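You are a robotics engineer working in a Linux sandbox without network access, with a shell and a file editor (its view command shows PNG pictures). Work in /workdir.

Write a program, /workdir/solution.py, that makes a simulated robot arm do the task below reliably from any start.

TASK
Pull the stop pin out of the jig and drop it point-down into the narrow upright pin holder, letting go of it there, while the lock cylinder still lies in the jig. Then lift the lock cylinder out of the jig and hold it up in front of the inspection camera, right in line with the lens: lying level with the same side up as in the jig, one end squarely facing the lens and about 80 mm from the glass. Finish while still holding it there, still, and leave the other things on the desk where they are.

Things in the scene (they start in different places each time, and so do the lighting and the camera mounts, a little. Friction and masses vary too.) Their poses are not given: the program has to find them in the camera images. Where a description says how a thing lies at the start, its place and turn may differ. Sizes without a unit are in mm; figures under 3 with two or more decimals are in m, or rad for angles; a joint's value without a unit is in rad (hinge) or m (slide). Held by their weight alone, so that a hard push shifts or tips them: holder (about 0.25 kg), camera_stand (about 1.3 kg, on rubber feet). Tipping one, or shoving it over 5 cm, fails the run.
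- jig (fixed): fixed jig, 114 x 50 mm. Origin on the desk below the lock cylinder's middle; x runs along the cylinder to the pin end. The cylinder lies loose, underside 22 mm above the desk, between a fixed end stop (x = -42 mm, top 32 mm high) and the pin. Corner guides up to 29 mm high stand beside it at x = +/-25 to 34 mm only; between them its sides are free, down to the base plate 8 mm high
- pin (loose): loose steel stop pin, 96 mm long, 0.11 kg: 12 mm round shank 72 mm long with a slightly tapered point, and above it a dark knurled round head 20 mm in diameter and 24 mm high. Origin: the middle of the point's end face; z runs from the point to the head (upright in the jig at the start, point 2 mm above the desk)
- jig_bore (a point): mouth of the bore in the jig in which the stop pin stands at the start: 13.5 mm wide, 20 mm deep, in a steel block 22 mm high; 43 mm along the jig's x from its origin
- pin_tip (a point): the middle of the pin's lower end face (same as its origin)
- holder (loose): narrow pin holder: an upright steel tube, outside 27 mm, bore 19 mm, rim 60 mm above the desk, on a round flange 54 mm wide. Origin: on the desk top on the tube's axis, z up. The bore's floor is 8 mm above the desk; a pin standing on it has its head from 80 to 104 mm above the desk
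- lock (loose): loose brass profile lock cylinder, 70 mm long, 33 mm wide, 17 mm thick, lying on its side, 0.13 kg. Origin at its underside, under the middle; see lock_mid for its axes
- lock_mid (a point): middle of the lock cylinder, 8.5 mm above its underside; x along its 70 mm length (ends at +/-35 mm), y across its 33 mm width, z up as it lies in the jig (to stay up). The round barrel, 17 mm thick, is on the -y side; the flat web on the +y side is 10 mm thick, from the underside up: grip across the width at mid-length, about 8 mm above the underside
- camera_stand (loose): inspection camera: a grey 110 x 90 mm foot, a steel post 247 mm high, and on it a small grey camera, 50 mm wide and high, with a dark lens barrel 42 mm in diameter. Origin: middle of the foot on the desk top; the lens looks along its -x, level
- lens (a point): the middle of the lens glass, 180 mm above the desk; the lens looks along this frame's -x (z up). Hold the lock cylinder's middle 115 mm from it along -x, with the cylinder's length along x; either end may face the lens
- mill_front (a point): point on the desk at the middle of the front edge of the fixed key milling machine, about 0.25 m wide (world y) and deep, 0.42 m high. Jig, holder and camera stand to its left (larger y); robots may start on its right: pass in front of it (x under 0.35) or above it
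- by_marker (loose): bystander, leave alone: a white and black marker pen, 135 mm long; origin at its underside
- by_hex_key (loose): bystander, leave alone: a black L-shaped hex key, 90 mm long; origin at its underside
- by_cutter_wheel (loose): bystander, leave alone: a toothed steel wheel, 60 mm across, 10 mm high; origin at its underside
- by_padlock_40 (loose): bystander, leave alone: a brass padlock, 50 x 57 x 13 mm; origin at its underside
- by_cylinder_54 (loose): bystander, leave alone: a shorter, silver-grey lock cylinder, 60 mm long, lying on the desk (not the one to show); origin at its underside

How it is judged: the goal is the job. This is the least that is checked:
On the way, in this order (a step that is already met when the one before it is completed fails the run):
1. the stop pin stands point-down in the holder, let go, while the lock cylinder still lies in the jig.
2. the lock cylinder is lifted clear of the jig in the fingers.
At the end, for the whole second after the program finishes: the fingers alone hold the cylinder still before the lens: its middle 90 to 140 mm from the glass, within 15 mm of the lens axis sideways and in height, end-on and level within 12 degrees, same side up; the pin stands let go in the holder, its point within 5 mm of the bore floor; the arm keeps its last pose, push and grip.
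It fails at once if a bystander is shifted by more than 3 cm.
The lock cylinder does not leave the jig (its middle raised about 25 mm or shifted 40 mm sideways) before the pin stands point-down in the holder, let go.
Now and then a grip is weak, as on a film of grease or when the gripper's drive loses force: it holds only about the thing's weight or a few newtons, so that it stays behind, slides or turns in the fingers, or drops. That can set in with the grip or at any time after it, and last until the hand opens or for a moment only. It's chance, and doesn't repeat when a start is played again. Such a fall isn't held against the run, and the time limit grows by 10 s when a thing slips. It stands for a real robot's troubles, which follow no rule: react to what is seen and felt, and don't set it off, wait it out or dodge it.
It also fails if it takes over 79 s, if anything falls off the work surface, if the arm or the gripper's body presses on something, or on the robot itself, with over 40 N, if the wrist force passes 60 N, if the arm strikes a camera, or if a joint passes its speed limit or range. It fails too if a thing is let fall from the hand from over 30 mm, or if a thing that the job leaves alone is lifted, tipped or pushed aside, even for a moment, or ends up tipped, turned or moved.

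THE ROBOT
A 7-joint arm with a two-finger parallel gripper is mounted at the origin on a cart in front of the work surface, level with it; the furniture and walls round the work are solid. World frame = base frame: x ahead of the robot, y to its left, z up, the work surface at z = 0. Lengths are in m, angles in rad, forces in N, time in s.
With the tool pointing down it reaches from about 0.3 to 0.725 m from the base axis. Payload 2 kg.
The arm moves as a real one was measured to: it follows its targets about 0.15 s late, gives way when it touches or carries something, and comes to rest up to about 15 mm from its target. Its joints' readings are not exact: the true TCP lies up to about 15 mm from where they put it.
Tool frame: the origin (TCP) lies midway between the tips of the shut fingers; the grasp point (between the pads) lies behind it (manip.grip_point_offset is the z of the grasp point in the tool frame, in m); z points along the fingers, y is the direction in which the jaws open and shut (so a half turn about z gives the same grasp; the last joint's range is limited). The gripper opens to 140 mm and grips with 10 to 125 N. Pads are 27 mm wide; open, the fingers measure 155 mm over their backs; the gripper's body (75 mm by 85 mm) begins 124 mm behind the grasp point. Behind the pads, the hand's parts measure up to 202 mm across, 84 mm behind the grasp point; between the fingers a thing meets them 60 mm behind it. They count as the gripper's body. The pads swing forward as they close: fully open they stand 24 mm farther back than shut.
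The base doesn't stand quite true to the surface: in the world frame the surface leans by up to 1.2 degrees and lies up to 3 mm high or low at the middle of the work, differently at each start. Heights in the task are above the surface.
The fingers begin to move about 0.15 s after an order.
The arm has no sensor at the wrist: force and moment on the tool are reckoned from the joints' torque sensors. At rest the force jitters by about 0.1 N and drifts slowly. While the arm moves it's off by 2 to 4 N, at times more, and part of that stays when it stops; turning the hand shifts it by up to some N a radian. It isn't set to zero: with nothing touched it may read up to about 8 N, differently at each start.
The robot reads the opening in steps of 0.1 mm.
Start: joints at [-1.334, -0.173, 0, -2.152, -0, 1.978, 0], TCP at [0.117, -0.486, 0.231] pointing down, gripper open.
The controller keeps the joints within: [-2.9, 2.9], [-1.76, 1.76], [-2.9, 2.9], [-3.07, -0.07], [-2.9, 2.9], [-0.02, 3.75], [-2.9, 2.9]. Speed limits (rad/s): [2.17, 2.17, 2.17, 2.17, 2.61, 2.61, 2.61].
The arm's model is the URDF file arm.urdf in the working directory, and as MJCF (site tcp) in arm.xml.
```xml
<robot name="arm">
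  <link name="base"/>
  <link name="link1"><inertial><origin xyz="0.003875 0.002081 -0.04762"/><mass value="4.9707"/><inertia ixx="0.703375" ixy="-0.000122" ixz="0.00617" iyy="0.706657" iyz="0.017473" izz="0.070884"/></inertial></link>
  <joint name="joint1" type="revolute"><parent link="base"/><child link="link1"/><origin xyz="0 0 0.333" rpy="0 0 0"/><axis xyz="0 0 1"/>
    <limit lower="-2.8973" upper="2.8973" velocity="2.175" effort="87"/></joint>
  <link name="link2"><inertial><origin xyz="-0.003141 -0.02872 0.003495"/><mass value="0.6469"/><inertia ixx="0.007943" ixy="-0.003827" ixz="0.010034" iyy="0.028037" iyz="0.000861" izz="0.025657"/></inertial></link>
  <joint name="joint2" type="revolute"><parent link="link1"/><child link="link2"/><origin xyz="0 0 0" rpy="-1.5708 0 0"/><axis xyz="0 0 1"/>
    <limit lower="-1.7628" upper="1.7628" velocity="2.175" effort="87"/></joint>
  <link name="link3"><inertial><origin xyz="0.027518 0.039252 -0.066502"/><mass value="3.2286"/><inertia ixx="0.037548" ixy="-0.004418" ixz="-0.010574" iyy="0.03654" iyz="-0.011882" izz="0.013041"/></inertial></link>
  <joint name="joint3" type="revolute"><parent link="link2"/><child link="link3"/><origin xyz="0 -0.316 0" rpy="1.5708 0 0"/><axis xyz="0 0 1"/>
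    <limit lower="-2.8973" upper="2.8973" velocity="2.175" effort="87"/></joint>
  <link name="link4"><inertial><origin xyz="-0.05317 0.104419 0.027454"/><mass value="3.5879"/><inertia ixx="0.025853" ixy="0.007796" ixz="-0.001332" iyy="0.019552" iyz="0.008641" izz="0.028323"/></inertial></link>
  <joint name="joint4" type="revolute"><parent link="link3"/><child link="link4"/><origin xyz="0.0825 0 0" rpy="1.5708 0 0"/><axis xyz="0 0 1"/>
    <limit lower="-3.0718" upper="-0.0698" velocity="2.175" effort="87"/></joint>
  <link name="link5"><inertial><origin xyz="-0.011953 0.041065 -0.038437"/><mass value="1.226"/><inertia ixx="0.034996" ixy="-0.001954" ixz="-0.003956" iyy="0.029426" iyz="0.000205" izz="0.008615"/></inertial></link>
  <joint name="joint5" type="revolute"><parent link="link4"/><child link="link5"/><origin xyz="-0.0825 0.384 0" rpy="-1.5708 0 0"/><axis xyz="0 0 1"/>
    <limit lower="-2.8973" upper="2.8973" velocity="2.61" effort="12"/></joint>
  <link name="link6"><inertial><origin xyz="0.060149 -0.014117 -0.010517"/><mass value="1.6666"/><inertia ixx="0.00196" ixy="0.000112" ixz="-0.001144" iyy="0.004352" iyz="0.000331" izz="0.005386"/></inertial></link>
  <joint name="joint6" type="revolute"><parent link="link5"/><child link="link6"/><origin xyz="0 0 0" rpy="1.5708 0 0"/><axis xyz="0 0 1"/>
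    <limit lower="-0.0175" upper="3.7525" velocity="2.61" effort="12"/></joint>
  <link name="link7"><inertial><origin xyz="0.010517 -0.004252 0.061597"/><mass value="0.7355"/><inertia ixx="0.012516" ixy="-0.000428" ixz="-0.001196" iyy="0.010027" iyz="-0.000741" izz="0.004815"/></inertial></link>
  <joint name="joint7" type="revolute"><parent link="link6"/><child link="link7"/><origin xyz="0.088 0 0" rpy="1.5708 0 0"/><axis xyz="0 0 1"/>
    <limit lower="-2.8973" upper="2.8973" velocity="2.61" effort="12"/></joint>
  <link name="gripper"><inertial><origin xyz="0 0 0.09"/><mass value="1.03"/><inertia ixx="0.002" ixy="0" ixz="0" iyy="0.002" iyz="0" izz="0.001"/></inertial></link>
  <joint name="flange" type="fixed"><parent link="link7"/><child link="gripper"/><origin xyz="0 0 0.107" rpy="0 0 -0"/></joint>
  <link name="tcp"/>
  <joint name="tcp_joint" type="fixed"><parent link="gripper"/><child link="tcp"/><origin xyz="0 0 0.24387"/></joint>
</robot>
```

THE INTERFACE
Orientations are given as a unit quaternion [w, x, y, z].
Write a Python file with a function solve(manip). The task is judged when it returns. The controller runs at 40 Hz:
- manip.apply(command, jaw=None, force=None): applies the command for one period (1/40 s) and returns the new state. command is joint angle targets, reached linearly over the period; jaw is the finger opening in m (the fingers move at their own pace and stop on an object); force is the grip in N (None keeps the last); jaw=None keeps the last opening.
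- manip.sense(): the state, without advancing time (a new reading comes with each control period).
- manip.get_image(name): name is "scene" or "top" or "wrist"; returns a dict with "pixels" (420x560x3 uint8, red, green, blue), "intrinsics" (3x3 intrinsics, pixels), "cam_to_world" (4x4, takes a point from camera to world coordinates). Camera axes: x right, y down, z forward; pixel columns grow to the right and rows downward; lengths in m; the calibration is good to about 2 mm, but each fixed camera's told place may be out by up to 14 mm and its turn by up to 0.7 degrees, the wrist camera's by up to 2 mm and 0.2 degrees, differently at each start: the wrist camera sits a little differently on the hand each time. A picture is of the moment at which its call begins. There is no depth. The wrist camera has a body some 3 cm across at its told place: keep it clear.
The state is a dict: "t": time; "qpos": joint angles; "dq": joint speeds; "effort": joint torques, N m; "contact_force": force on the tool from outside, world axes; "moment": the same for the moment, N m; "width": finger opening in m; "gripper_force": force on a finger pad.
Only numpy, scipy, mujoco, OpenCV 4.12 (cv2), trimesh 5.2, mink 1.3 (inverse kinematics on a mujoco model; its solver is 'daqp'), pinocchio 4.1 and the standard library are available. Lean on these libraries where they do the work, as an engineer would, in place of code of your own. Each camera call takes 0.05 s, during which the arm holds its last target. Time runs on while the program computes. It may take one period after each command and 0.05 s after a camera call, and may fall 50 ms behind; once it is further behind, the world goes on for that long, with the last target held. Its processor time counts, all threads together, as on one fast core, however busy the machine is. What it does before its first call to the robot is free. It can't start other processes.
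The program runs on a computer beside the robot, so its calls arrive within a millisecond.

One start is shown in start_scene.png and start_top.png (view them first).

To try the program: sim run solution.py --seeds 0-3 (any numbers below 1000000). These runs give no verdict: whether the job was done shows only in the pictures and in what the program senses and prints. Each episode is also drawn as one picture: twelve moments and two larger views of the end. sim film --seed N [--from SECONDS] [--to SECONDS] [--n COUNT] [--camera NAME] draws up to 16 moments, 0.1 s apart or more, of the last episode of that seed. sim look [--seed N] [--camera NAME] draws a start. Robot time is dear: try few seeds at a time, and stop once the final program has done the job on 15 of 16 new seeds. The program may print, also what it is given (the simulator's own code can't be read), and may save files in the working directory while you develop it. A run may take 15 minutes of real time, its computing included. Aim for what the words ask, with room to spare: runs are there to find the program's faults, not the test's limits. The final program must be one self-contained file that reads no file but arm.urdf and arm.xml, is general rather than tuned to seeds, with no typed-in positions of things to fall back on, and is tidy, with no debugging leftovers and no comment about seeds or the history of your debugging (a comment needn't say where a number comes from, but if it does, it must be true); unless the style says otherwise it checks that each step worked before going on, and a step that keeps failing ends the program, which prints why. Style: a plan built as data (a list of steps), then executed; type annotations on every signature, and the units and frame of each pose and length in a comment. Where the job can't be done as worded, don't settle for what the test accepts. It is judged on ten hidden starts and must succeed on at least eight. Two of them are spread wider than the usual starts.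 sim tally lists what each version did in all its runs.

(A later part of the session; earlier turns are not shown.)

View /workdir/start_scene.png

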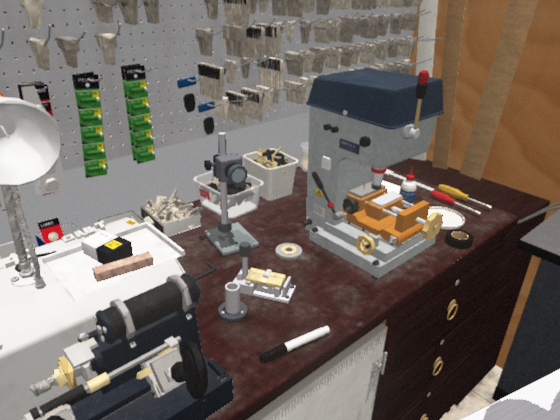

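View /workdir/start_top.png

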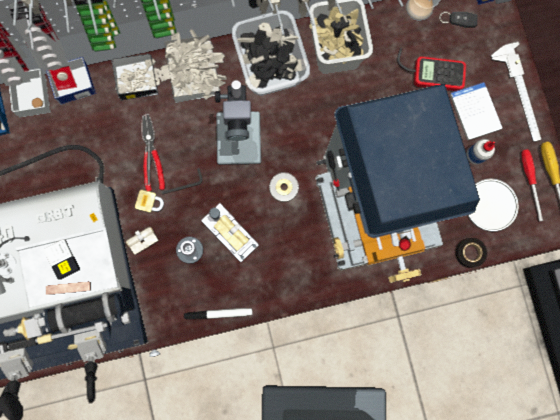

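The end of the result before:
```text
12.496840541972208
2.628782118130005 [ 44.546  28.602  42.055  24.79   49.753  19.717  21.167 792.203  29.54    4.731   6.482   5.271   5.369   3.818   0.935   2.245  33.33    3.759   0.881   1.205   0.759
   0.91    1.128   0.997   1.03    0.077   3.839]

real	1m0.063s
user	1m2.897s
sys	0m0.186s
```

```bash
cd /workdir; cat > dev/ctl.py <<'E'
import sys;sys.path.insert(0,'dev')
from plant import *
from probe2 import fk,ik,down,m,d
from multiprocessing import Pool
q=ik(down(.45,.27,.3,0),np.array([.5,0,0,-2,0,2,.5]),30)
R=[];marks=[];slow=[]
P=np.array([.45,.27,.3,0])
for G,dur in (((.53,.27,.125,-.2),1.3),((.533,.268,.075,-.2),1),((.533,.268,.16,-.2),1),((.45,.38,.15,0),1.3),((.452,.378,.14,0),.4),((.452,.378,.08,0),1.5),((.5,.27,.06,.4),1.5),((.497,.273,.02,.4),1)):
    G=np.array(G);n=int(dur*40)
    for i in range(1,n+1):
        u=i/n;u=u**3*(10-15*u+6*u*u);q=ik(down(*(P+(G-P)*u)),q);R.append(q);slow.append(np.linalg.norm((G-P)[:2])<.01)
    R+=[q]*20;slow+=[slow[-1]]*20;marks.append(len(R)-1);P=G
R=np.array(R);slow=np.array(slow);Pn=np.load('data/P.npy')
def tip(q): T=fk(q);return T[:3,3]+T[:3,2]*.05
def run(g,Pp):
    kp,ki,ff,e0,v0,L=g;L=int(L)
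    p=Plant(Pp,R[0]);q=R[0];I=np.zeros(7);E=[]
    for k in range(len(R)):
        d.qpos[:]=q;mujoco.mj_kinematics(m,d);mujoco.mj_comPos(m,d);Jp=np.zeros((3,7));Jr=Jp.copy();mujoco.mj_jacBody(m,d,Jp,Jr,8)
        K=np.diag(Pn[:7])+Pn[7]*Jp.T@Jp+Pn[8]*Jr.T@Jr
        e=R[max(k-L,0)]-q;v=(R[max(k-2,0)]-R[max(k-3,0)])*40
        I+=ki*.025*np.clip(e,-.004,.004)
        q,_=p.step(R[k]+kp*e+I+np.linalg.solve(K,ff*Pn[18:25]*np.tanh(v/v0+e/e0)+Jp[2]*3))
        E.append(tip(q)-tip(R[max(k+1-L,0)]))
    E=np.array(E)*1000
    return np.sqrt((E[marks]**2).sum(1).mean()),np.sqrt((E[slow,:2]**2).sum(1).mean()),np.linalg.norm(E[slow,:2],axis=1).max()
def ev(g):
    o=[]
    for f in (.75,1,1.3):
        Pp=Pn.copy();Pp[18:25]*=f;o.append(run(g,Pp))
    return np.array(o)
import itertools
G=[(0,0,0,1,1,7)]+list(itertools.product((0,.5,1),(2,5),(.5,.7,.9),(.002,.005,.012),(.005,.02),(7,8)))
o=Pool(4).map(ev,G)
print(o[0].ravel())
for k in np.argsort([x[:,:2].sum() for x in o])[:14]: print(G[k],o[k].ravel())
E
time python dev/ctl.py
```

```text
[3.586 4.344 5.99  5.077 5.705 7.379 6.542 6.94  9.691]
(0.5, 2, 0.9, 0.002, 0.005, 7) [0.862 0.823 2.629 1.002 0.755 1.764 1.135 1.362 4.882]
(0.5, 2, 0.9, 0.002, 0.02, 7) [0.865 0.719 2.127 1.005 0.785 2.318 1.251 1.519 5.724]
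(0.5, 5, 0.9, 0.002, 0.005, 8) [1.062 0.881 2.869 1.073 0.861 2.525 1.59  1.44  6.403]
(0.5, 2, 0.9, 0.005, 0.02, 7) [1.069 0.867 2.693 1.271 0.974 2.088 1.341 1.404 5.047]
(0.5, 2, 0.7, 0.002, 0.005, 7) [0.861 0.658 1.765 1.01  1.125 3.779 1.408 1.947 6.725]
(0.5, 5, 0.9, 0.002, 0.02, 8) [1.092 0.823 2.957 1.29  0.958 3.704 1.378 1.517 7.191]
(0.5, 2, 0.9, 0.005, 0.005, 7) [1.119 1.06  3.077 1.242 0.883 1.909 1.371 1.435 4.981]
(0.5, 2, 0.9, 0.002, 0.005, 8) [1.01  0.974 3.117 1.429 0.828 1.93  1.644 1.322 5.026]
(0.5, 5, 0.9, 0.002, 0.005, 7) [1.277 0.853 2.321 1.223 0.897 2.497 1.656 1.375 4.4  ]
(0.5, 2, 0.9, 0.002, 0.02, 8) [1.129 0.922 2.657 1.272 0.881 2.798 1.75  1.5   5.562]
(0.5, 2, 0.7, 0.002, 0.02, 7) [0.907 0.646 1.849 1.126 1.211 4.528 1.629 2.017 7.446]
(0.5, 5, 0.9, 0.002, 0.02, 7) [1.016 0.888 2.287 1.346 1.095 3.974 1.492 1.784 7.439]
(0.5, 2, 0.7, 0.005, 0.02, 7) [1.243 0.89  2.265 1.171 1.123 4.025 1.485 1.921 6.669]
(0.5, 2, 0.7, 0.005, 0.005, 7) [1.22  0.836 2.099 1.187 1.14  3.94  1.553 1.979 6.652]

real	0m28.162s
user	1m41.764s
sys	0m0.317s
```

```bash
cd /workdir; python - <<'E'
s=open('dev/ctl.py').read()
s=s[:s.index('def run')]+'''
def run(g,Pp):
    kp,ki,ff,e0,v0,td,ec,lag=g
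    p=Plant(Pp,R[0]);q=R[0];dq=q*0;I=np.zeros(7);E=[];Y=[q]*4;rng=np.random.default_rng(0)
    for k in range(len(R)):
        d.qpos[:]=q;mujoco.mj_kinematics(m,d);mujoco.mj_comPos(m,d);Jp=np.zeros((3,7));Jr=Jp.copy();mujoco.mj_jacBody(m,d,Jp,Jr,8)
        K=np.diag(Pn[:7])+Pn[7]*Jp.T@Jp+Pn[8]*Jr.T@Jr;D=np.diag(Pn[9:16])+Pn[16]*Jp.T@Jp+Pn[17]*Jr.T@Jr
        Y=Y[-5:]+[R[k]]
        v=(Y[-1]-Y[-2])*40;vo=(Y[-4]-Y[-5])*40
        e=Y[-5]-q;ep=e+td*(vo-dq-rng.normal(0,.003,7))
        I+=ki*.025*np.clip(e,-ec,ec)
        q,dq=p.step(R[k]+kp*ep+I+np.linalg.solve(K,lag*D@v+ff*Pn[18:25]*np.tanh(v/v0+ep/e0)+Jp[2]*3))
        E.append(tip(q)-tip(Y[-4]))
    E=np.array(E)*1000
    return np.sqrt((E[np.r_[marks,np.array(marks)-6]]**2).sum(1).mean()),np.sqrt((E[slow,:2]**2).sum(1).mean()),np.linalg.norm(E[slow,:2],axis=1).max(),np.linalg.norm(E,axis=1).max()
def ev(g):
    o=[]
    for f,dl in ((.75,1),(1,.8),(1.25,1)):
        Pp=Pn.copy();Pp[18:25]*=f;Pp[25]*=dl;o.append(run(g,Pp))
    return np.array(o)
mu=np.log([.5,2,.8,.002,.01,.05,.004,.9]);sd=np.array([.5,.6,.2,.6,.6,.6,.6,.15]);pool=Pool(4);rng=np.random.default_rng(1)
for it in range(12):
    X=mu+sd*rng.normal(size=(48,8));o=np.array(pool.map(ev,np.exp(X)));b=np.argsort((o*[1,1,.2,.03]).sum((1,2)))[:10]
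    sd=.6*sd+.4*np.sqrt(((X[b]-mu)**2).mean(0));mu=X[b].mean(0)
np.set_printoptions(precision=4);print(np.exp(mu),sd,ev(np.exp(mu)))
'''
open('dev/ctl.py','w').write(s)
E
time python dev/ctl.py
```

```text
[0.6875 0.542  0.8852 0.0015 0.0028 0.0764 0.004  0.8659] [0.1372 0.3442 0.0291 0.2778 0.3086 0.1841 0.3597 0.0949] [[0.6167 0.5824 1.6333 4.5873]
 [0.4246 0.5337 1.2618 3.8282]
 [0.7755 1.0221 2.753  6.1314]]
WARNING: Nan, Inf or huge value in QACC at DOF 0. The simulation is unstable. Time = 3.5700.

WARNING: Nan, Inf or huge value in QACC at DOF 0. The simulation is unstable. Time = 2.9025.

WARNING: Nan, Inf or huge value in QACC at DOF 0. The simulation is unstable. Time = 3.3075.

WARNING: Nan, Inf or huge value in QACC at DOF 0. The simulation is unstable. Time = 2.5475.

WARNING: Nan, Inf or huge value in QACC at DOF 0. The simulation is unstable. Time = 2.5050.

WARNING: Nan, Inf or huge value in QACC at DOF 0. The simulation is unstable. Time = 3.6050.

WARNING: Nan, Inf or huge value in QACC at DOF 0. The simulation is unstable. Time = 5.9075.

WARNING: Nan, Inf or huge value in QACC at DOF 0. The simulation is unstable. Time = 4.1775.

WARNING: Nan, Inf or huge value in QACC at DOF 0. The simulation is unstable. Time = 8.4950.

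WARNING: Nan, Inf or huge value in QACC at DOF 0. The simulation is unstable. Time = 5.9275.

WARNING: Nan, Inf or huge value in QACC at DOF 3. The simulation is unstable. Time = 7.2200.

WARNING: Nan, Inf or huge value in QACC at DOF 0. The simulation is unstable. Time = 8.3875.

WARNING: Nan, Inf or huge value in QACC at DOF 0. The simulation is unstable. Time = 10.1250.

WARNING: Nan, Inf or huge value in QACC at DOF 0. The simulation is unstable. Time = 6.7550.

WARNING: Nan, Inf or huge value in QACC at DOF 0. The simulation is unstable. Time = 11.9000.


real	1m25.549s
user	5m15.353s
sys	0m0.570s
```

```bash
cd /workdir; rm -f MUJOCO_LOG.TXT; python -c "
import mujoco;print(mujoco.__version__, mujoco.mj_multiRay.__doc__)"; cat > dev/tri.py <<'E'
import pickle,numpy as np
np.set_printoptions(precision=1,suppress=True)
log,ims=pickle.load(open('data/p2.pkl','rb'))
cells={4:(0,0,292,200,80),6:(1,0,275,190,80),7:(2,0,290,140,95),14:(0,1,298,275,95),17:(1,1,285,265,95),16:(2,1,290,320,80),0:(0,2,257,115,50),1:(1,2,207,190,70)}
def ray(k,x,y):
    c,r,u,v,h=cells[k];p=[u+.5+(x-c*560-279.5)*h/280,v+.5+(y-r*560-279.5)*h/280,1];C=ims[k]['cam_to_world']
    return C[:3,3],C[:3,:3]@np.linalg.inv(ims[k]['intrinsics'])@p
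def at(k,x,y,z):
    o,r=ray(k,x,y);return 1000*(o+r*(z/1000-o[2])/r[2])
F=np.array([at(0,*p,12) for p in[(138,1612),(384,1620),(400,1334),(155,1321)]]);c=F.mean(0);ex=F[2]+F[3]-F[0]-F[1];ex/=np.linalg.norm(ex);R=np.array([ex,np.cross([0,0,1],ex)])
print((F-c)@R.T)
for n,p in dict(post=(262,1167,247),postl=(238,1167,247),b1=(183,1260,205),b2=(336,1264,205),b3=(181,1355,205),b4=(333,1360,205),lens=(250,1466,180),ringl=(191,1460,180),ringback=(192,1432,180),barl=(203,1390,180)).items(): print(n,R@(at(0,*p)-c))
E
python dev/tri.py
```

```text
3.10.0 mj_multiRay(m: mujoco._structs.MjModel, d: mujoco._structs.MjData, pnt: typing.Annotated[numpy.typing.NDArray[numpy.float64], "[3, 1]"], vec: typing.Annotated[numpy.typing.NDArray[numpy.float64], "[m, 1]"], geomgroup: typing.Annotated[numpy.typing.NDArray[numpy.uint8], "[6, 1]"] | None, flg_static: bool, bodyexclude: typing.SupportsInt | typing.SupportsIndex, geomid: typing.Annotated[numpy.typing.NDArray[numpy.int32], "[m, 1]", "flags.writeable"], dist: typing.Annotated[numpy.typing.NDArray[numpy.float64], "[m, 1]", "flags.writeable"], normal: typing.Annotated[numpy.typing.NDArray[numpy.float64], "[m, 1]", "flags.writeable"] | None, nray: typing.SupportsInt | typing.SupportsIndex, cutoff: typing.SupportsFloat | typing.SupportsIndex) -> None

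Intersect multiple rays emanating from a single point, compute normals if given. Similar semantics to mj_ray, but vec, normal and dist are arrays. Geoms further than cutoff are ignored.

[[-55.4  45.1]
 [-53.8 -45.1]
 [ 54.4 -45.4]
 [ 54.8  45.4]]
post [37.5 -3. ]
postl [37.2  4.5]
b1 [19.3 22.8]
b2 [ 20.5 -26.3]
b3 [-12.   21.6]
b4 [-11.3 -27. ]
lens [-41.   -1.2]
ringl [-40.  18.]
ringback [-30.6  18.2]
barl [-16.4  15.5]
```

```bash
cd /workdir; cat > dev/a_vision.py <<'E'
"""Move the stop pin from the jig into its holder, then show the lock cylinder to the inspection camera.

Conventions, unless a comment says otherwise: lengths in m, angles in rad, forces in N, time in s.
A Pose is a 4x4 matrix that takes points from a thing's own frame (as in the task text) to the
world frame (the robot's base: x ahead, y left, z up). "Tool frame" has its origin at the TCP.
Image positions and lengths are in pixels (px), as (column, row).
"""
from __future__ import annotations

import itertools
from collections import deque
from typing import Any, Callable, Iterable, NamedTuple, Sequence

import cv2
import mink
import mujoco
import numpy as np
from scipy.spatial.transform import Rotation

cv2.setNumThreads(1)

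Array = np.ndarray
Pose = np.ndarray
UP = np.array([0.0, 0.0, 1.0])  # world frame


# ------------------------------------------------------------------------------------ geometry

def pose(position: Sequence[float] = (0, 0, 0), yaw: float = 0.0, pitch: float = 0.0, roll: float = 0.0) -> Pose:
    """Pose from a position (m) and turns (rad) about z, the new y and the new x, in the caller's frame."""
    out = np.eye(4)
    out[:3, :3] = Rotation.from_euler("ZYX", [yaw, pitch, roll]).as_matrix()
    out[:3, 3] = position
    return out


def moved(frame: Pose, shift: Sequence[float], turn: Sequence[float] = (0, 0, 0)) -> Pose:
    """`frame` shifted (m) and turned about its own origin (rotation vector, rad), both along its parent's axes."""
    out = frame.copy()
    out[:3, :3] = cv2.Rodrigues(np.asarray(turn, float))[0] @ frame[:3, :3]
    out[:3, 3] += shift
    return out


def carry(frame: Pose, points: Sequence[float] | Array) -> Array:
    """Points (m) taken from `frame` to its parent frame."""
    return np.asarray(points) @ frame[:3, :3].T + frame[:3, 3]


def turn_between(start: Pose, end: Pose) -> Array:
    """Rotation vector (rad, parent axes) that turns `start` into `end`."""
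    return Rotation.from_matrix(end[:3, :3] @ start[:3, :3].T).as_rotvec()


def heading(direction: Array) -> float:
    """Angle (rad) of a direction about z, from x."""
    return float(np.arctan2(direction[1], direction[0]))


def unit(vectors: Array) -> Array:
    return vectors / (np.linalg.norm(vectors, axis=-1, keepdims=True) + 1e-12)


# -------------------------------------------------------------------------------------- shapes

class Box(NamedTuple):
    """Box between two corners (mm, the thing's frame); the edges of its top face are looked for."""
    low: tuple[float, float, float]
    high: tuple[float, float, float]


class Rod(NamedTuple):
    """Round bar between the middles of its two ends, and its radius (mm, the thing's frame)."""
    start: tuple[float, float, float]
    end: tuple[float, float, float]
    radius: float


class Shape:
    """A thing made of boxes and rods, which can tell which of its edges an eye sees."""

    def __init__(self, parts: Sequence[Box | Rod], spacing: float, brass: bool = False) -> None:
        """`spacing`: m between edge samples. A `brass` thing is known by its yellow silhouette alone."""
        self.brass, self.spacing = brass, spacing
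        self.rods: list[tuple[Array, Array, float]] = []  # points on the axis, direction, radius (m, own frame)
        points, tangents = [], []
        spec = mujoco.MjSpec()
        for part in parts:
            a, b = np.array(part[0]) / 1000, np.array(part[1]) / 1000  # m, own frame
            if isinstance(part, Box):
                spec.worldbody.add_geom(type=mujoco.mjtGeom.mjGEOM_BOX, pos=(a + b) / 2, size=(b - a) / 2)
                corners = np.array([[a[0], a[1], b[2]], [b[0], a[1], b[2]], b, [a[0], b[1], b[2]]])
                for p, q in zip(corners, np.roll(corners, 1, axis=0)):
                    points.append(self._along(p, q))
                    tangents.append(np.tile(unit(q - p), (len(points[-1]), 1)))
                continue
            radius, axis = part.radius / 1000, unit(b - a)
            spec.worldbody.add_geom(type=mujoco.mjtGeom.mjGEOM_CYLINDER, fromto=np.r_[a, b], size=[radius, 0, 0])
            angles = np.linspace(0, 2 * np.pi, int(2 * np.pi * radius / spacing), endpoint=False)
            spokes = Rotation.from_rotvec(np.outer(angles, axis)).apply(np.roll(axis, 1))
            slender = np.linalg.norm(b - a) > 0.4 * radius  # a flat disc shows only the rim of its `end`
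            for middle in (a, b) if slender else (b,):
                points.append(middle + radius * spokes)
                tangents.append(np.cross(axis, spokes))
            if slender:
                self.rods.append((self._along(a, b), axis, radius))
        self.points, self.tangents = np.vstack(points), np.vstack(tangents)
        self.model = spec.compile()
        self.data = mujoco.MjData(self.model)
        mujoco.mj_forward(self.model, self.data)

    def _along(self, a: Array, b: Array) -> Array:
        count = max(1, round(np.linalg.norm(b - a) / self.spacing))
        return a + np.outer((np.arange(count) + 0.5) / count, b - a)

    def _depths(self, eye: Array, points: Array) -> Array:
        """Distance (m) from `eye` towards each point (own frame) to the shape; inf where the ray misses."""
        geoms, depths = np.zeros(len(points), np.int32), np.zeros(len(points))
        mujoco.mj_multiRay(self.model, self.data, eye, unit(points - eye).ravel(), None, True, -1,
                           geoms, depths, None, len(points), 10.0)
        return np.where(geoms < 0, np.inf, depths)

    def edges(self, eye: Array) -> tuple[Array, Array]:
        """Points and tangents of the edges seen from `eye` (all m, own frame)."""
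        points, tangents = [self.points], [self.tangents]
        for spine, axis, radius in self.rods:
            side = radius * unit(np.cross(axis, spine[0] - eye))
            points += [spine + side, spine - side]
            tangents.append(np.tile(axis, (2 * len(spine), 1)))
        points, tangents = np.vstack(points), np.vstack(tangents)
        seen = self._depths(eye, points) > np.linalg.norm(points - eye, axis=1) - 0.001
        aside = 0.0006 * unit(np.cross(tangents, points - eye))  # m
        beyond = np.maximum(self._depths(eye, points + aside), self._depths(eye, points - aside))
        keep = np.isinf(beyond) if self.brass else seen | (beyond > np.linalg.norm(points - eye, axis=1) + 0.005)
        return points[keep], tangents[keep]


def shifted(parts: Sequence[Box | Rod], offset: Sequence[float]) -> list[Box | Rod]:
    """The parts moved by `offset` (mm, their own frame)."""
    return [type(p)(tuple(np.add(p[0], offset)), tuple(np.add(p[1], offset)), *p[2:]) for p in parts]


# Parts in mm, in each thing's frame as the task text gives it (for the lock cylinder: lock_mid).
PIN_PARTS = [Rod((0, 0, 1), (0, 0, 72), 6), Rod((0, 0, 72), (0, 0, 96), 10)]
LOCK_PARTS = [Rod((-35, -8, 0), (35, -8, 0), 8.5), Rod((-35, 11.5, -3.5), (35, 11.5, -3.5), 5),
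              Box((-35, -8, -8.5), (35, 11.5, 1.5)), Box((-35, -8, -8.5), (35, 11.5, -8.4))]
JIG_PARTS = [Box((-54, -25, 0), (60, 25, 8)), Box((22, -25, 8), (60, 25, 22))]
HOLDER_PARTS = [Rod((0, 0, 0), (0, 0, 8), 27), Rod((0, 0, 8), (0, 0, 60), 13.5), Rod((0, 0, 59), (0, 0, 60.1), 9.5)]
STAND_PARTS = [Box((-55, -45, 0), (55, 45, 12)), Rod((38, 0, 25), (38, 0, 247), 8), Box((-12, -25, 155), (20, 25, 205)),
               Rod((-12, 0, 180), (-30, 0, 180), 18), Rod((-30, 0, 180), (-40, 0, 180), 21),
               Rod((-39, 0, 180), (-40.5, 0, 180), 17)]

PIN = Shape(PIN_PARTS, 0.002)
LOCK = Shape(LOCK_PARTS, 0.002, brass=True)
JIG = Shape(JIG_PARTS + shifted(LOCK_PARTS[:3], (0, 0, 30.5)), 0.004)
JIG_WITH_PIN = Shape(JIG_PARTS + shifted(LOCK_PARTS[:3], (0, 0, 30.5)) + shifted(PIN_PARTS, (43, 0, 2)), 0.004)
HOLDER = Shape(HOLDER_PARTS, 0.0025)
STAND = Shape(STAND_PARTS, 0.005)


# -------------------------------------------------------------------------------------- vision

class Match(NamedTuple):
    pose: Pose  # world frame
    score: float  # how well the picture shows the shape's edges there, 0 to 1


class View:
    """One calibrated picture, in which shapes are found by their edges."""

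    DIRECTIONS = 12  # edge directions told apart over half a turn
    BORDER = 64  # px of blank margin round the edge maps: the widest search window
    # Red, green and blue to brightness, redness and yellowness.
    OPPONENTS = np.float32([[0.33, 0.34, 0.33], [1.5, -1.5, 0.0], [0.0, 1.0, -1.0]])

    def __init__(self, image: dict[str, Array], blockers: Sequence[Array] = ()) -> None:
        """`blockers`: corners (m, world frame) of convex bodies that hide what is behind them."""
        self.camera: Pose = image["cam_to_world"]
        self.intrinsics = image["intrinsics"]
        self.colours = cv2.GaussianBlur(cv2.transform(np.float32(image["pixels"]), self.OPPONENTS), (0, 0), 0.7)
        self.slopes = [cv2.Sobel(self.colours, -1, dx, 1 - dx, scale=1 / 8) for dx in (1, 0)]  # per px
        self.free = np.ones(self.colours.shape[:2], np.uint8)
        for corners in blockers:
            cv2.fillConvexPoly(self.free, cv2.convexHull(np.int32(np.round(self.project(corners)))), 0)
        self._maps: dict[bool, Array] = {}

    def project(self, points: Array) -> Array:
        """World points (m) to image positions (px)."""
        rays = (points - self.camera[:3, 3]) @ self.camera[:3, :3] @ self.intrinsics.T
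        return rays[..., :2] / np.maximum(rays[..., 2:], 1e-3)

    def at_height(self, pixel: Array, height: float) -> Array:
        """World point (m) seen at `pixel` whose world z is `height` (m)."""
        ray = self.camera[:3, :3] @ np.linalg.solve(self.intrinsics, np.r_[pixel, 1.0])
        return self.camera[:3, 3] + ray * (height - self.camera[2, 3]) / ray[2]

    @staticmethod
    def sample(layer: Array, pixels: Array) -> Array:
        """Values of an image at a two-dimensional array of positions (px); 0 outside it."""
        return cv2.remap(layer, np.float32(pixels), None, cv2.INTER_LINEAR)

    def outline(self, shape: Shape, at: Pose) -> tuple[Array, Array, Array, Array]:
        """Edge samples of a shape: world points (m), positions (px), image normals, lengths (px)."""
        points, tangents = shape.edges((self.camera[:3, 3] - at[:3, 3]) @ at[:3, :3])
        world = carry(at, points)
        pixels = self.project(world)
        along = self.project(carry(at, points + shape.spacing * tangents)) - pixels
        return world, pixels, unit(along)[:, ::-1] * [1, -1], np.linalg.norm(along, axis=1)

    @staticmethod
    def _edgeness(across: Array, along: Array) -> Array:
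        """From squared colour slopes across and along a line: 1 on a clear edge, 0 on plain ground."""
        return (across - along) / (across + 3 * along + 16.0)

    def _squared_slope(self, shape: Shape, pixels: Array, normals: Array) -> Array:
        slope = sum(self.sample(self.slopes[i], pixels) * normals[:, i, None, None] for i in (0, 1))
        return slope[..., 2] ** 2 if shape.brass else np.sum(slope ** 2, axis=-1)

    def _edge_maps(self, brass: bool) -> Array:
        if brass not in self._maps:
            dx, dy = (s[..., 2:] if brass else s for s in self.slopes)
            xx, xy, yy = (np.einsum("ijk,ijk->ij", a, b) * self.free for a, b in ((dx, dx), (dx, dy), (dy, dy)))
            maps = []
            for angle in np.arange(self.DIRECTIONS) * np.pi / self.DIRECTIONS:
                c, s = float(np.cos(angle)), float(np.sin(angle))
                across = c * c * xx + 2 * c * s * xy + s * s * yy
                maps.append(np.pad(self._edgeness(across, xx + yy - across), 2 * self.BORDER))
            self._maps[brass] = np.stack(maps)
        return self._maps[brass]

    def score(self, shape: Shape, at: Pose) -> float:
        """How well the picture bears the shape out at a world pose; up to half of it may be hidden."""
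        _, pixels, normals, lengths = self.outline(shape, at)
        shown = lengths * self.sample(self.free, pixels[:, None])[:, 0]
        across, along = (self._squared_slope(shape, pixels[:, None], n)[:, 0]
                         for n in (normals, normals[:, ::-1] * [1, -1]))
        return float(shown @ self._edgeness(across, along) / max(shown.sum(), lengths.sum() / 2))

    def slide(self, shape: Shape, guess: Pose, window: int) -> Match:
        """The best level shift of a world pose within `window` px."""
        _, pixels, normals, lengths = self.outline(shape, guess)
        maps = np.lib.stride_tricks.sliding_window_view(self._edge_maps(shape.brass), (2 * window + 1,) * 2, (1, 2))
        way = np.int32(np.round(np.arctan2(normals[:, 1], normals[:, 0]) * self.DIRECTIONS / np.pi)) % self.DIRECTIONS
        corner = np.clip(np.round(pixels) + 2 * self.BORDER - window, 0, np.array(maps.shape[2:0:-1]) - 1).astype(int)
        votes = np.einsum("n,nij->ij", np.float32(lengths / lengths.sum()), maps[way, corner[:, 1], corner[:, 0]])
        _, best, _, place = cv2.minMaxLoc(votes)
        middle = carry(guess, shape.points.mean(axis=0))  # m, world frame
        return Match(moved(guess, self.at_height(self.project(middle) + place - window, middle[2]) - middle), best)

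    def fit(self, shape: Shape, guess: Pose, freedom: Array) -> Match:
        """Pull the shape's edges onto the picture's.

        Each row of `freedom` is a way in which the world pose `guess` may be off, by one standard
        deviation: a shift (m) and a turn about its origin (rad), along the world's axes.
        """
        amounts, at = np.zeros(len(freedom)), guess
        steps = np.arange(-5.0, 5.1, 0.5)  # px along the normals
        for trust in (3.0, 2.0, 1.5, 1.0, 1.0, 0.7):  # px within which an edge is believed
            world, pixels, normals, lengths = self.outline(shape, at)
            lines = pixels[:, None] + steps[:, None] * normals[:, None]
            slope = np.sqrt(self._squared_slope(shape, lines, normals))
            before, here, after = slope[:, :-4], slope[:, 2:-2], slope[:, 4:]
            peaks = (here >= slope[:, 1:-3]) & (here >= slope[:, 3:-1]) & (self.sample(self.free, lines)[:, 2:-2] > 0)
            merit = peaks * here ** 2 / (here ** 2 + 25.0) * np.exp(-0.5 * (steps[2:-2] / (1.5 * trust)) ** 2)
            pick = np.arange(len(merit)), merit.argmax(axis=1)
            bend = np.maximum(2 * here[pick] - before[pick] - after[pick], 1e-3)
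            miss = steps[2:-2][pick[1]] + np.clip((after[pick] - before[pick]) / (2 * bend), -0.5, 0.5)  # px
            weights = merit[pick] * lengths * 0.7  # 1 / px^2
            motion = freedom[:, None, :3] + np.cross(freedom[:, None, 3:], world - at[:3, 3])
            jacobian = np.sum((self.project(world + 1e-3 * motion) - pixels) * normals, axis=-1) / 1e-3
            amounts += np.linalg.solve((jacobian * weights) @ jacobian.T + np.eye(len(amounts)),
                                       jacobian @ (weights * miss) - amounts)
            at = moved(guess, *np.split(amounts @ freedom, 2))
        return Match(at, self.score(shape, at))

    def find(self, shape: Shape, guesses: Iterable[Pose], window: int, freedom: Array, tries: int = 3) -> Match:
        """Slide every guess (world frame) within `window` px, fit the best few and return the best fit."""
        slid = sorted((self.slide(shape, guess, window) for guess in guesses), key=lambda m: -m.score)
        return max((self.fit(shape, m.pose, freedom) for m in slid[:tries]), key=lambda m: m.score)


def loose(level: float, height: float, lean: float, yaw: float) -> Array:
    """Freedom for View.fit: shift along the desk and up (m), lean and turn about world z (rad)."""
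    return np.diag([level, level, height, lean, lean, yaw])
E
cat > dev/viz.py <<'E'
import cv2,numpy as np
def crop(im,V,items,size=400,pad=14):
    P=np.vstack([V.outline(s,p)[1] for s,p in items]);c=(P.max(0)+P.min(0))/2;r=(P.max(0)-P.min(0)).max()/2+pad;k=size/2/r
    M=np.array([[k,0,size/2-k*c[0]],[0,k,size/2-k*c[1]]]);o=cv2.warpAffine(im['pixels'][:,:,::-1].copy(),M,(size,size),flags=cv2.INTER_CUBIC)
    for p in P: cv2.circle(o,tuple(np.int32(np.round(M@np.r_[p,1]))),1,(0,255,0),-1)
    return o
def label(o,t): cv2.putText(o,t,(3,14),0,.5,(0,255,255),1);return o
def sheet(I,n,f='pics/a.png'):
    I=I+[I[0]*0]*(-len(I)%n);cv2.imwrite(f,np.vstack([np.hstack(I[i:i+n]) for i in range(0,len(I),n)]))
E
cat > dev/t1.py <<'E'
import sys,pickle,glob,time;sys.path.insert(0,'dev')
from a_vision import *;from viz import *
np.set_printoptions(precision=3,suppress=True)
I=[]
for f in sorted(glob.glob('data/probe*')):
    im=pickle.load(open(f,'rb'))['top'];V=View(im);out=''
    for sh,xs,ys,yaws in ((JIG_WITH_PIN,np.arange(.35,.7,.1),np.arange(.05,.5,.1),np.arange(-1.5,1.51,.1)),(HOLDER,np.arange(.3,.75,.05),np.arange(.05,.55,.05),[0]),(STAND,np.arange(.55,.9,.1),np.arange(.05,.6,.1),np.arange(-.9,.91,.1))):
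        t=time.process_time()
        sl=sorted((V.slide(sh,pose((x,y,0),a),27) for x in xs for y in ys for a in yaws),key=lambda m:-m.score)
        ms=sorted([V.fit(sh,V.slide(sh,m.pose,6).pose,loose(.01,1e-4,.01,.1)) for m in sl[:6]],key=lambda m:-m.score);b=ms[0];t=time.process_time()-t
        o=max(V.fit(sh,m.pose,loose(.01,1e-4,.01,.1)).score for m in [m for m in sl if np.linalg.norm((m.pose-b.pose)[:3,3])>.03][:5])
        out+='%s %5.2f s%.2f/%.2f t%.2f | '%(b.pose[:2,3],heading(b.pose[:,0]),b.score,o,t);I.append(crop(im,V,[(sh,b.pose)],260,8))
    print(out)
sheet(I,6)
E
OMP_NUM_THREADS=1 python dev/t1.py
```

View /workdir/pics/a.png

```text
[0.504 0.277] -0.18 s0.65/0.43 t1.58 | [0.551 0.365] -0.00 s0.87/0.68 t0.20 | [0.753 0.255] -0.06 s0.72/0.35 t1.00 | 
[0.481 0.141]  0.29 s0.68/0.46 t0.93 | [0.47  0.326] -0.01 s0.84/0.77 t0.14 | [0.681 0.198] -0.14 s0.70/0.41 t0.76 | 
[0.513 0.215]  0.37 s0.70/0.45 t1.04 | [0.514 0.32 ]  0.00 s0.85/0.71 t0.14 | [0.747 0.169] -0.12 s0.68/0.35 t1.06 | 
[0.543 0.233] -0.57 s0.61/0.45 t1.45 | [0.439 0.396] -0.00 s0.79/0.67 t0.18 | [0.756 0.224] -0.19 s0.72/0.34 t1.17 | 
[0.525 0.282] -0.41 s0.64/0.45 t1.69 | [0.428 0.369] -0.00 s0.83/0.66 t0.12 | [0.736 0.251]  0.06 s0.74/0.36 t0.86 | 
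[0.513 0.186] -0.56 s0.70/0.45 t1.17 | [0.483 0.367] -0.00 s0.83/0.63 t0.13 | [0.75  0.241] -0.28 s0.73/0.30 t0.80 | 
[0.476 0.255] -0.13 s0.63/0.43 t1.86 | [0.436 0.354] -0.00 s0.84/0.66 t0.13 | [0.707 0.245] -0.04 s0.74/0.29 t1.16 | 
[0.48  0.176] -0.20 s0.69/0.43 t1.56 | [0.464 0.322] -0.00 s0.81/0.66 t0.12 | [0.751 0.18 ]  0.30 s0.69/0.30 t0.72 | 
[0.49  0.282]  0.16 s0.69/0.43 t1.45 | [0.404 0.367]  0.00 s0.85/0.67 t0.28 | [0.739 0.2  ]  0.09 s0.72/0.32 t1.39 | 
[0.541 0.189] -0.04 s0.64/0.43 t1.77 | [0.434 0.359] -0.00 s0.84/0.62 t0.22 | [0.693 0.254]  0.14 s0.69/0.32 t1.17 | 
[0.562 0.269]  0.03 s0.71/0.46 t1.87 | [0.467 0.357] -0.00 s0.87/0.72 t0.21 | [0.745 0.236]  0.24 s0.69/0.32 t1.29 | 
[0.431 0.161] -0.41 s0.72/0.42 t1.70 | [0.471 0.316]  0.00 s0.81/0.65 t0.20 | [0.767 0.137]  0.03 s0.71/0.31 t1.27 |
```

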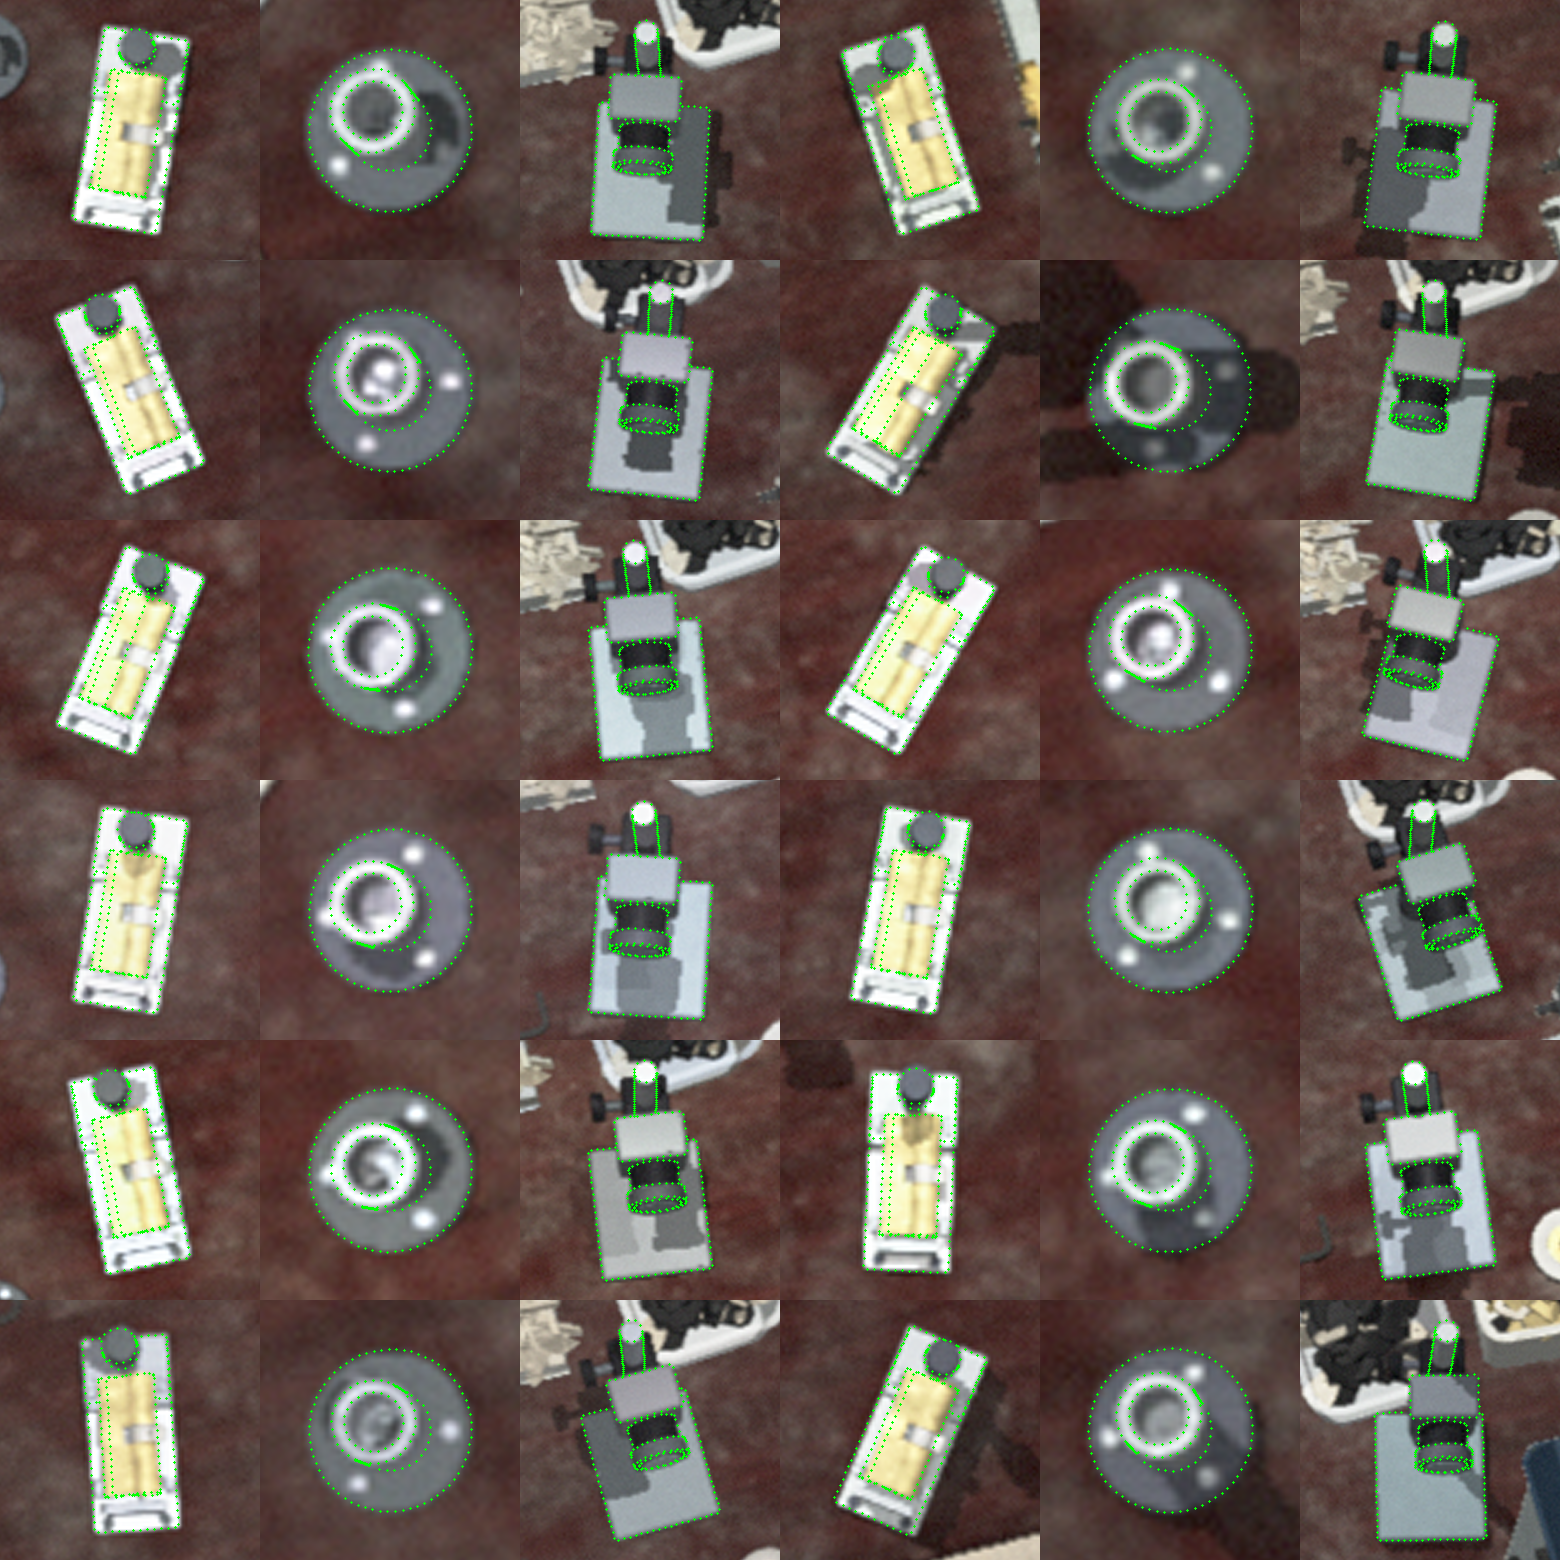

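```bash
cd /workdir; cat > dev/t2.py <<'E'
import sys,pickle,glob,time;sys.path.insert(0,'dev')
from a_vision import *;from viz import *
from probe2 import fk
np.set_printoptions(precision=1,suppress=True)
def fingers(T,w):
    h=w/2;tip=-0.024*(w/.14)**2.5;o=[]
    for s in(1,-1):
        o.append(carry(T,[(x,s*y,z) for x in(-.015,.015) for y in(h-.001,h+.011) for z in(tip+.002,tip-.07)]))
        o.append(carry(T,[(x,s*y,z) for x in(-.02,.02) for y,z in((h+.002,tip-.066),(h+.04,tip-.066),(.002,-.16),(.07,-.16))]))
    o.append(carry(T,list(itertools.product((-.02,.02),(-.04,.04),(-.143,-.145)))))
    return o
if __name__=='__main__':
  log,ims=pickle.load(open('data/p2.pkl','rb'))
  J=pose((.504,.277,0),-.18);I=[]
  for n,sh,g,ks in (('jig',JIG_WITH_PIN,J,(2,3,4,5,6,7,16)),('lock',LOCK,J@pose((0,0,.0305)),(4,5,7)),('hol',HOLDER,pose((.551,.365,0)),(2,3,4,7,14)),('st',STAND,pose((.753,.255,0),-.06),(14,15,16,17,18,1))):
    for k in ks:
        im=ims[k];V=View(im,fingers(fk(im['s']['qpos']),im['s']['width']));t=time.process_time()
        b=V.find(sh,[g@pose(yaw=a) for a in(-.05,0,.05)],40,loose(.02,.01,.015,.1));t=time.process_time()-t
        print(n,k,b.pose[:3,3]*1000,np.degrees(b.pose[:2,2]),'%.1f s%.2f t%.3f'%(np.degrees(heading(b.pose[:,0])),b.score,t));I.append(label(crop(im,V,[(sh,b.pose)],380),n+str(k)))
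  for k in (4,8,14):
    im=ims[k];V=View(im,fingers(fk(im['s']['qpos']),im['s']['width']));o=im['pixels'][:,:,::-1].copy();o[V.free==0,0]=150;I.append(cv2.resize(o,(380,380)))
  sheet(I,5)
E
OMP_NUM_THREADS=1 python dev/t2.py
```

View /workdir/pics/a.png

```text
jig 2 [508.2 261.3  19.3] [-1.2  0.5] -10.1 s0.61 t0.239
jig 3 [508.  264.7  16.3] [-1.6  0.7] -10.1 s0.68 t0.140
jig 4 [507.1 267.3  14.1] [-1.4  0.8] -10.0 s0.69 t0.101
jig 5 [505.9 267.5  16.3] [-1.5  0.6] -9.8 s0.67 t0.092
jig 6 [499.8 277.2  12. ] [-0.3 -2.7] -10.7 s0.55 t0.107
jig 7 [505.4 270.1  15.5] [-1.8  0.5] -9.7 s0.72 t0.120
jig 16 [509.6 261.1  19.9] [-1.6  0.8] -10.3 s0.62 t0.088
lock 4 [507.  268.2  42.7] [-0.7  0. ] -9.9 s0.76 t0.096
lock 5 [507.3 268.4  42.7] [-0.3 -0.1] -9.3 s0.77 t0.076
lock 7 [503.9 270.5  42.8] [-0.7  0.1] -9.8 s0.74 t0.070
hol 2 [559.7 349.3   8.9] [-0.6  0.6] 3.2 s0.80 t0.052
hol 3 [557.5 352.9   7.5] [-0.6  0.7] -0.3 s0.85 t0.079
hol 4 [556.3 356.3   6.6] [-0.4  0.7] -3.5 s0.84 t0.074
hol 7 [553.1 358.2   9.3] [-1.3  0.9] 3.0 s0.81 t0.082
hol 14 [554.9 362.6  11.6] [-0.7 -0.4] 3.4 s0.86 t0.081
st 14 [756.2 250.6  13.3] [-1.4 -0.4] -3.5 s0.76 t0.086
st 15 [783.4 256.3   4.7] [ 0.8 -0.3] -3.4 s0.59 t0.076
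st 16 [760.2 235.7   9.4] [-1.7  0.4] -4.0 s0.41 t0.103
st 17 [756.7 238.8  15.1] [-1.6  0.5] -4.3 s0.74 t0.107
st 18 [761.3 241.4  22.8] [-2.4 -0.7] -4.4 s0.75 t0.152
st 1 [734.7 249.6   0.9] [ 0.2 -1.4] -3.3 s0.58 t0.125
```

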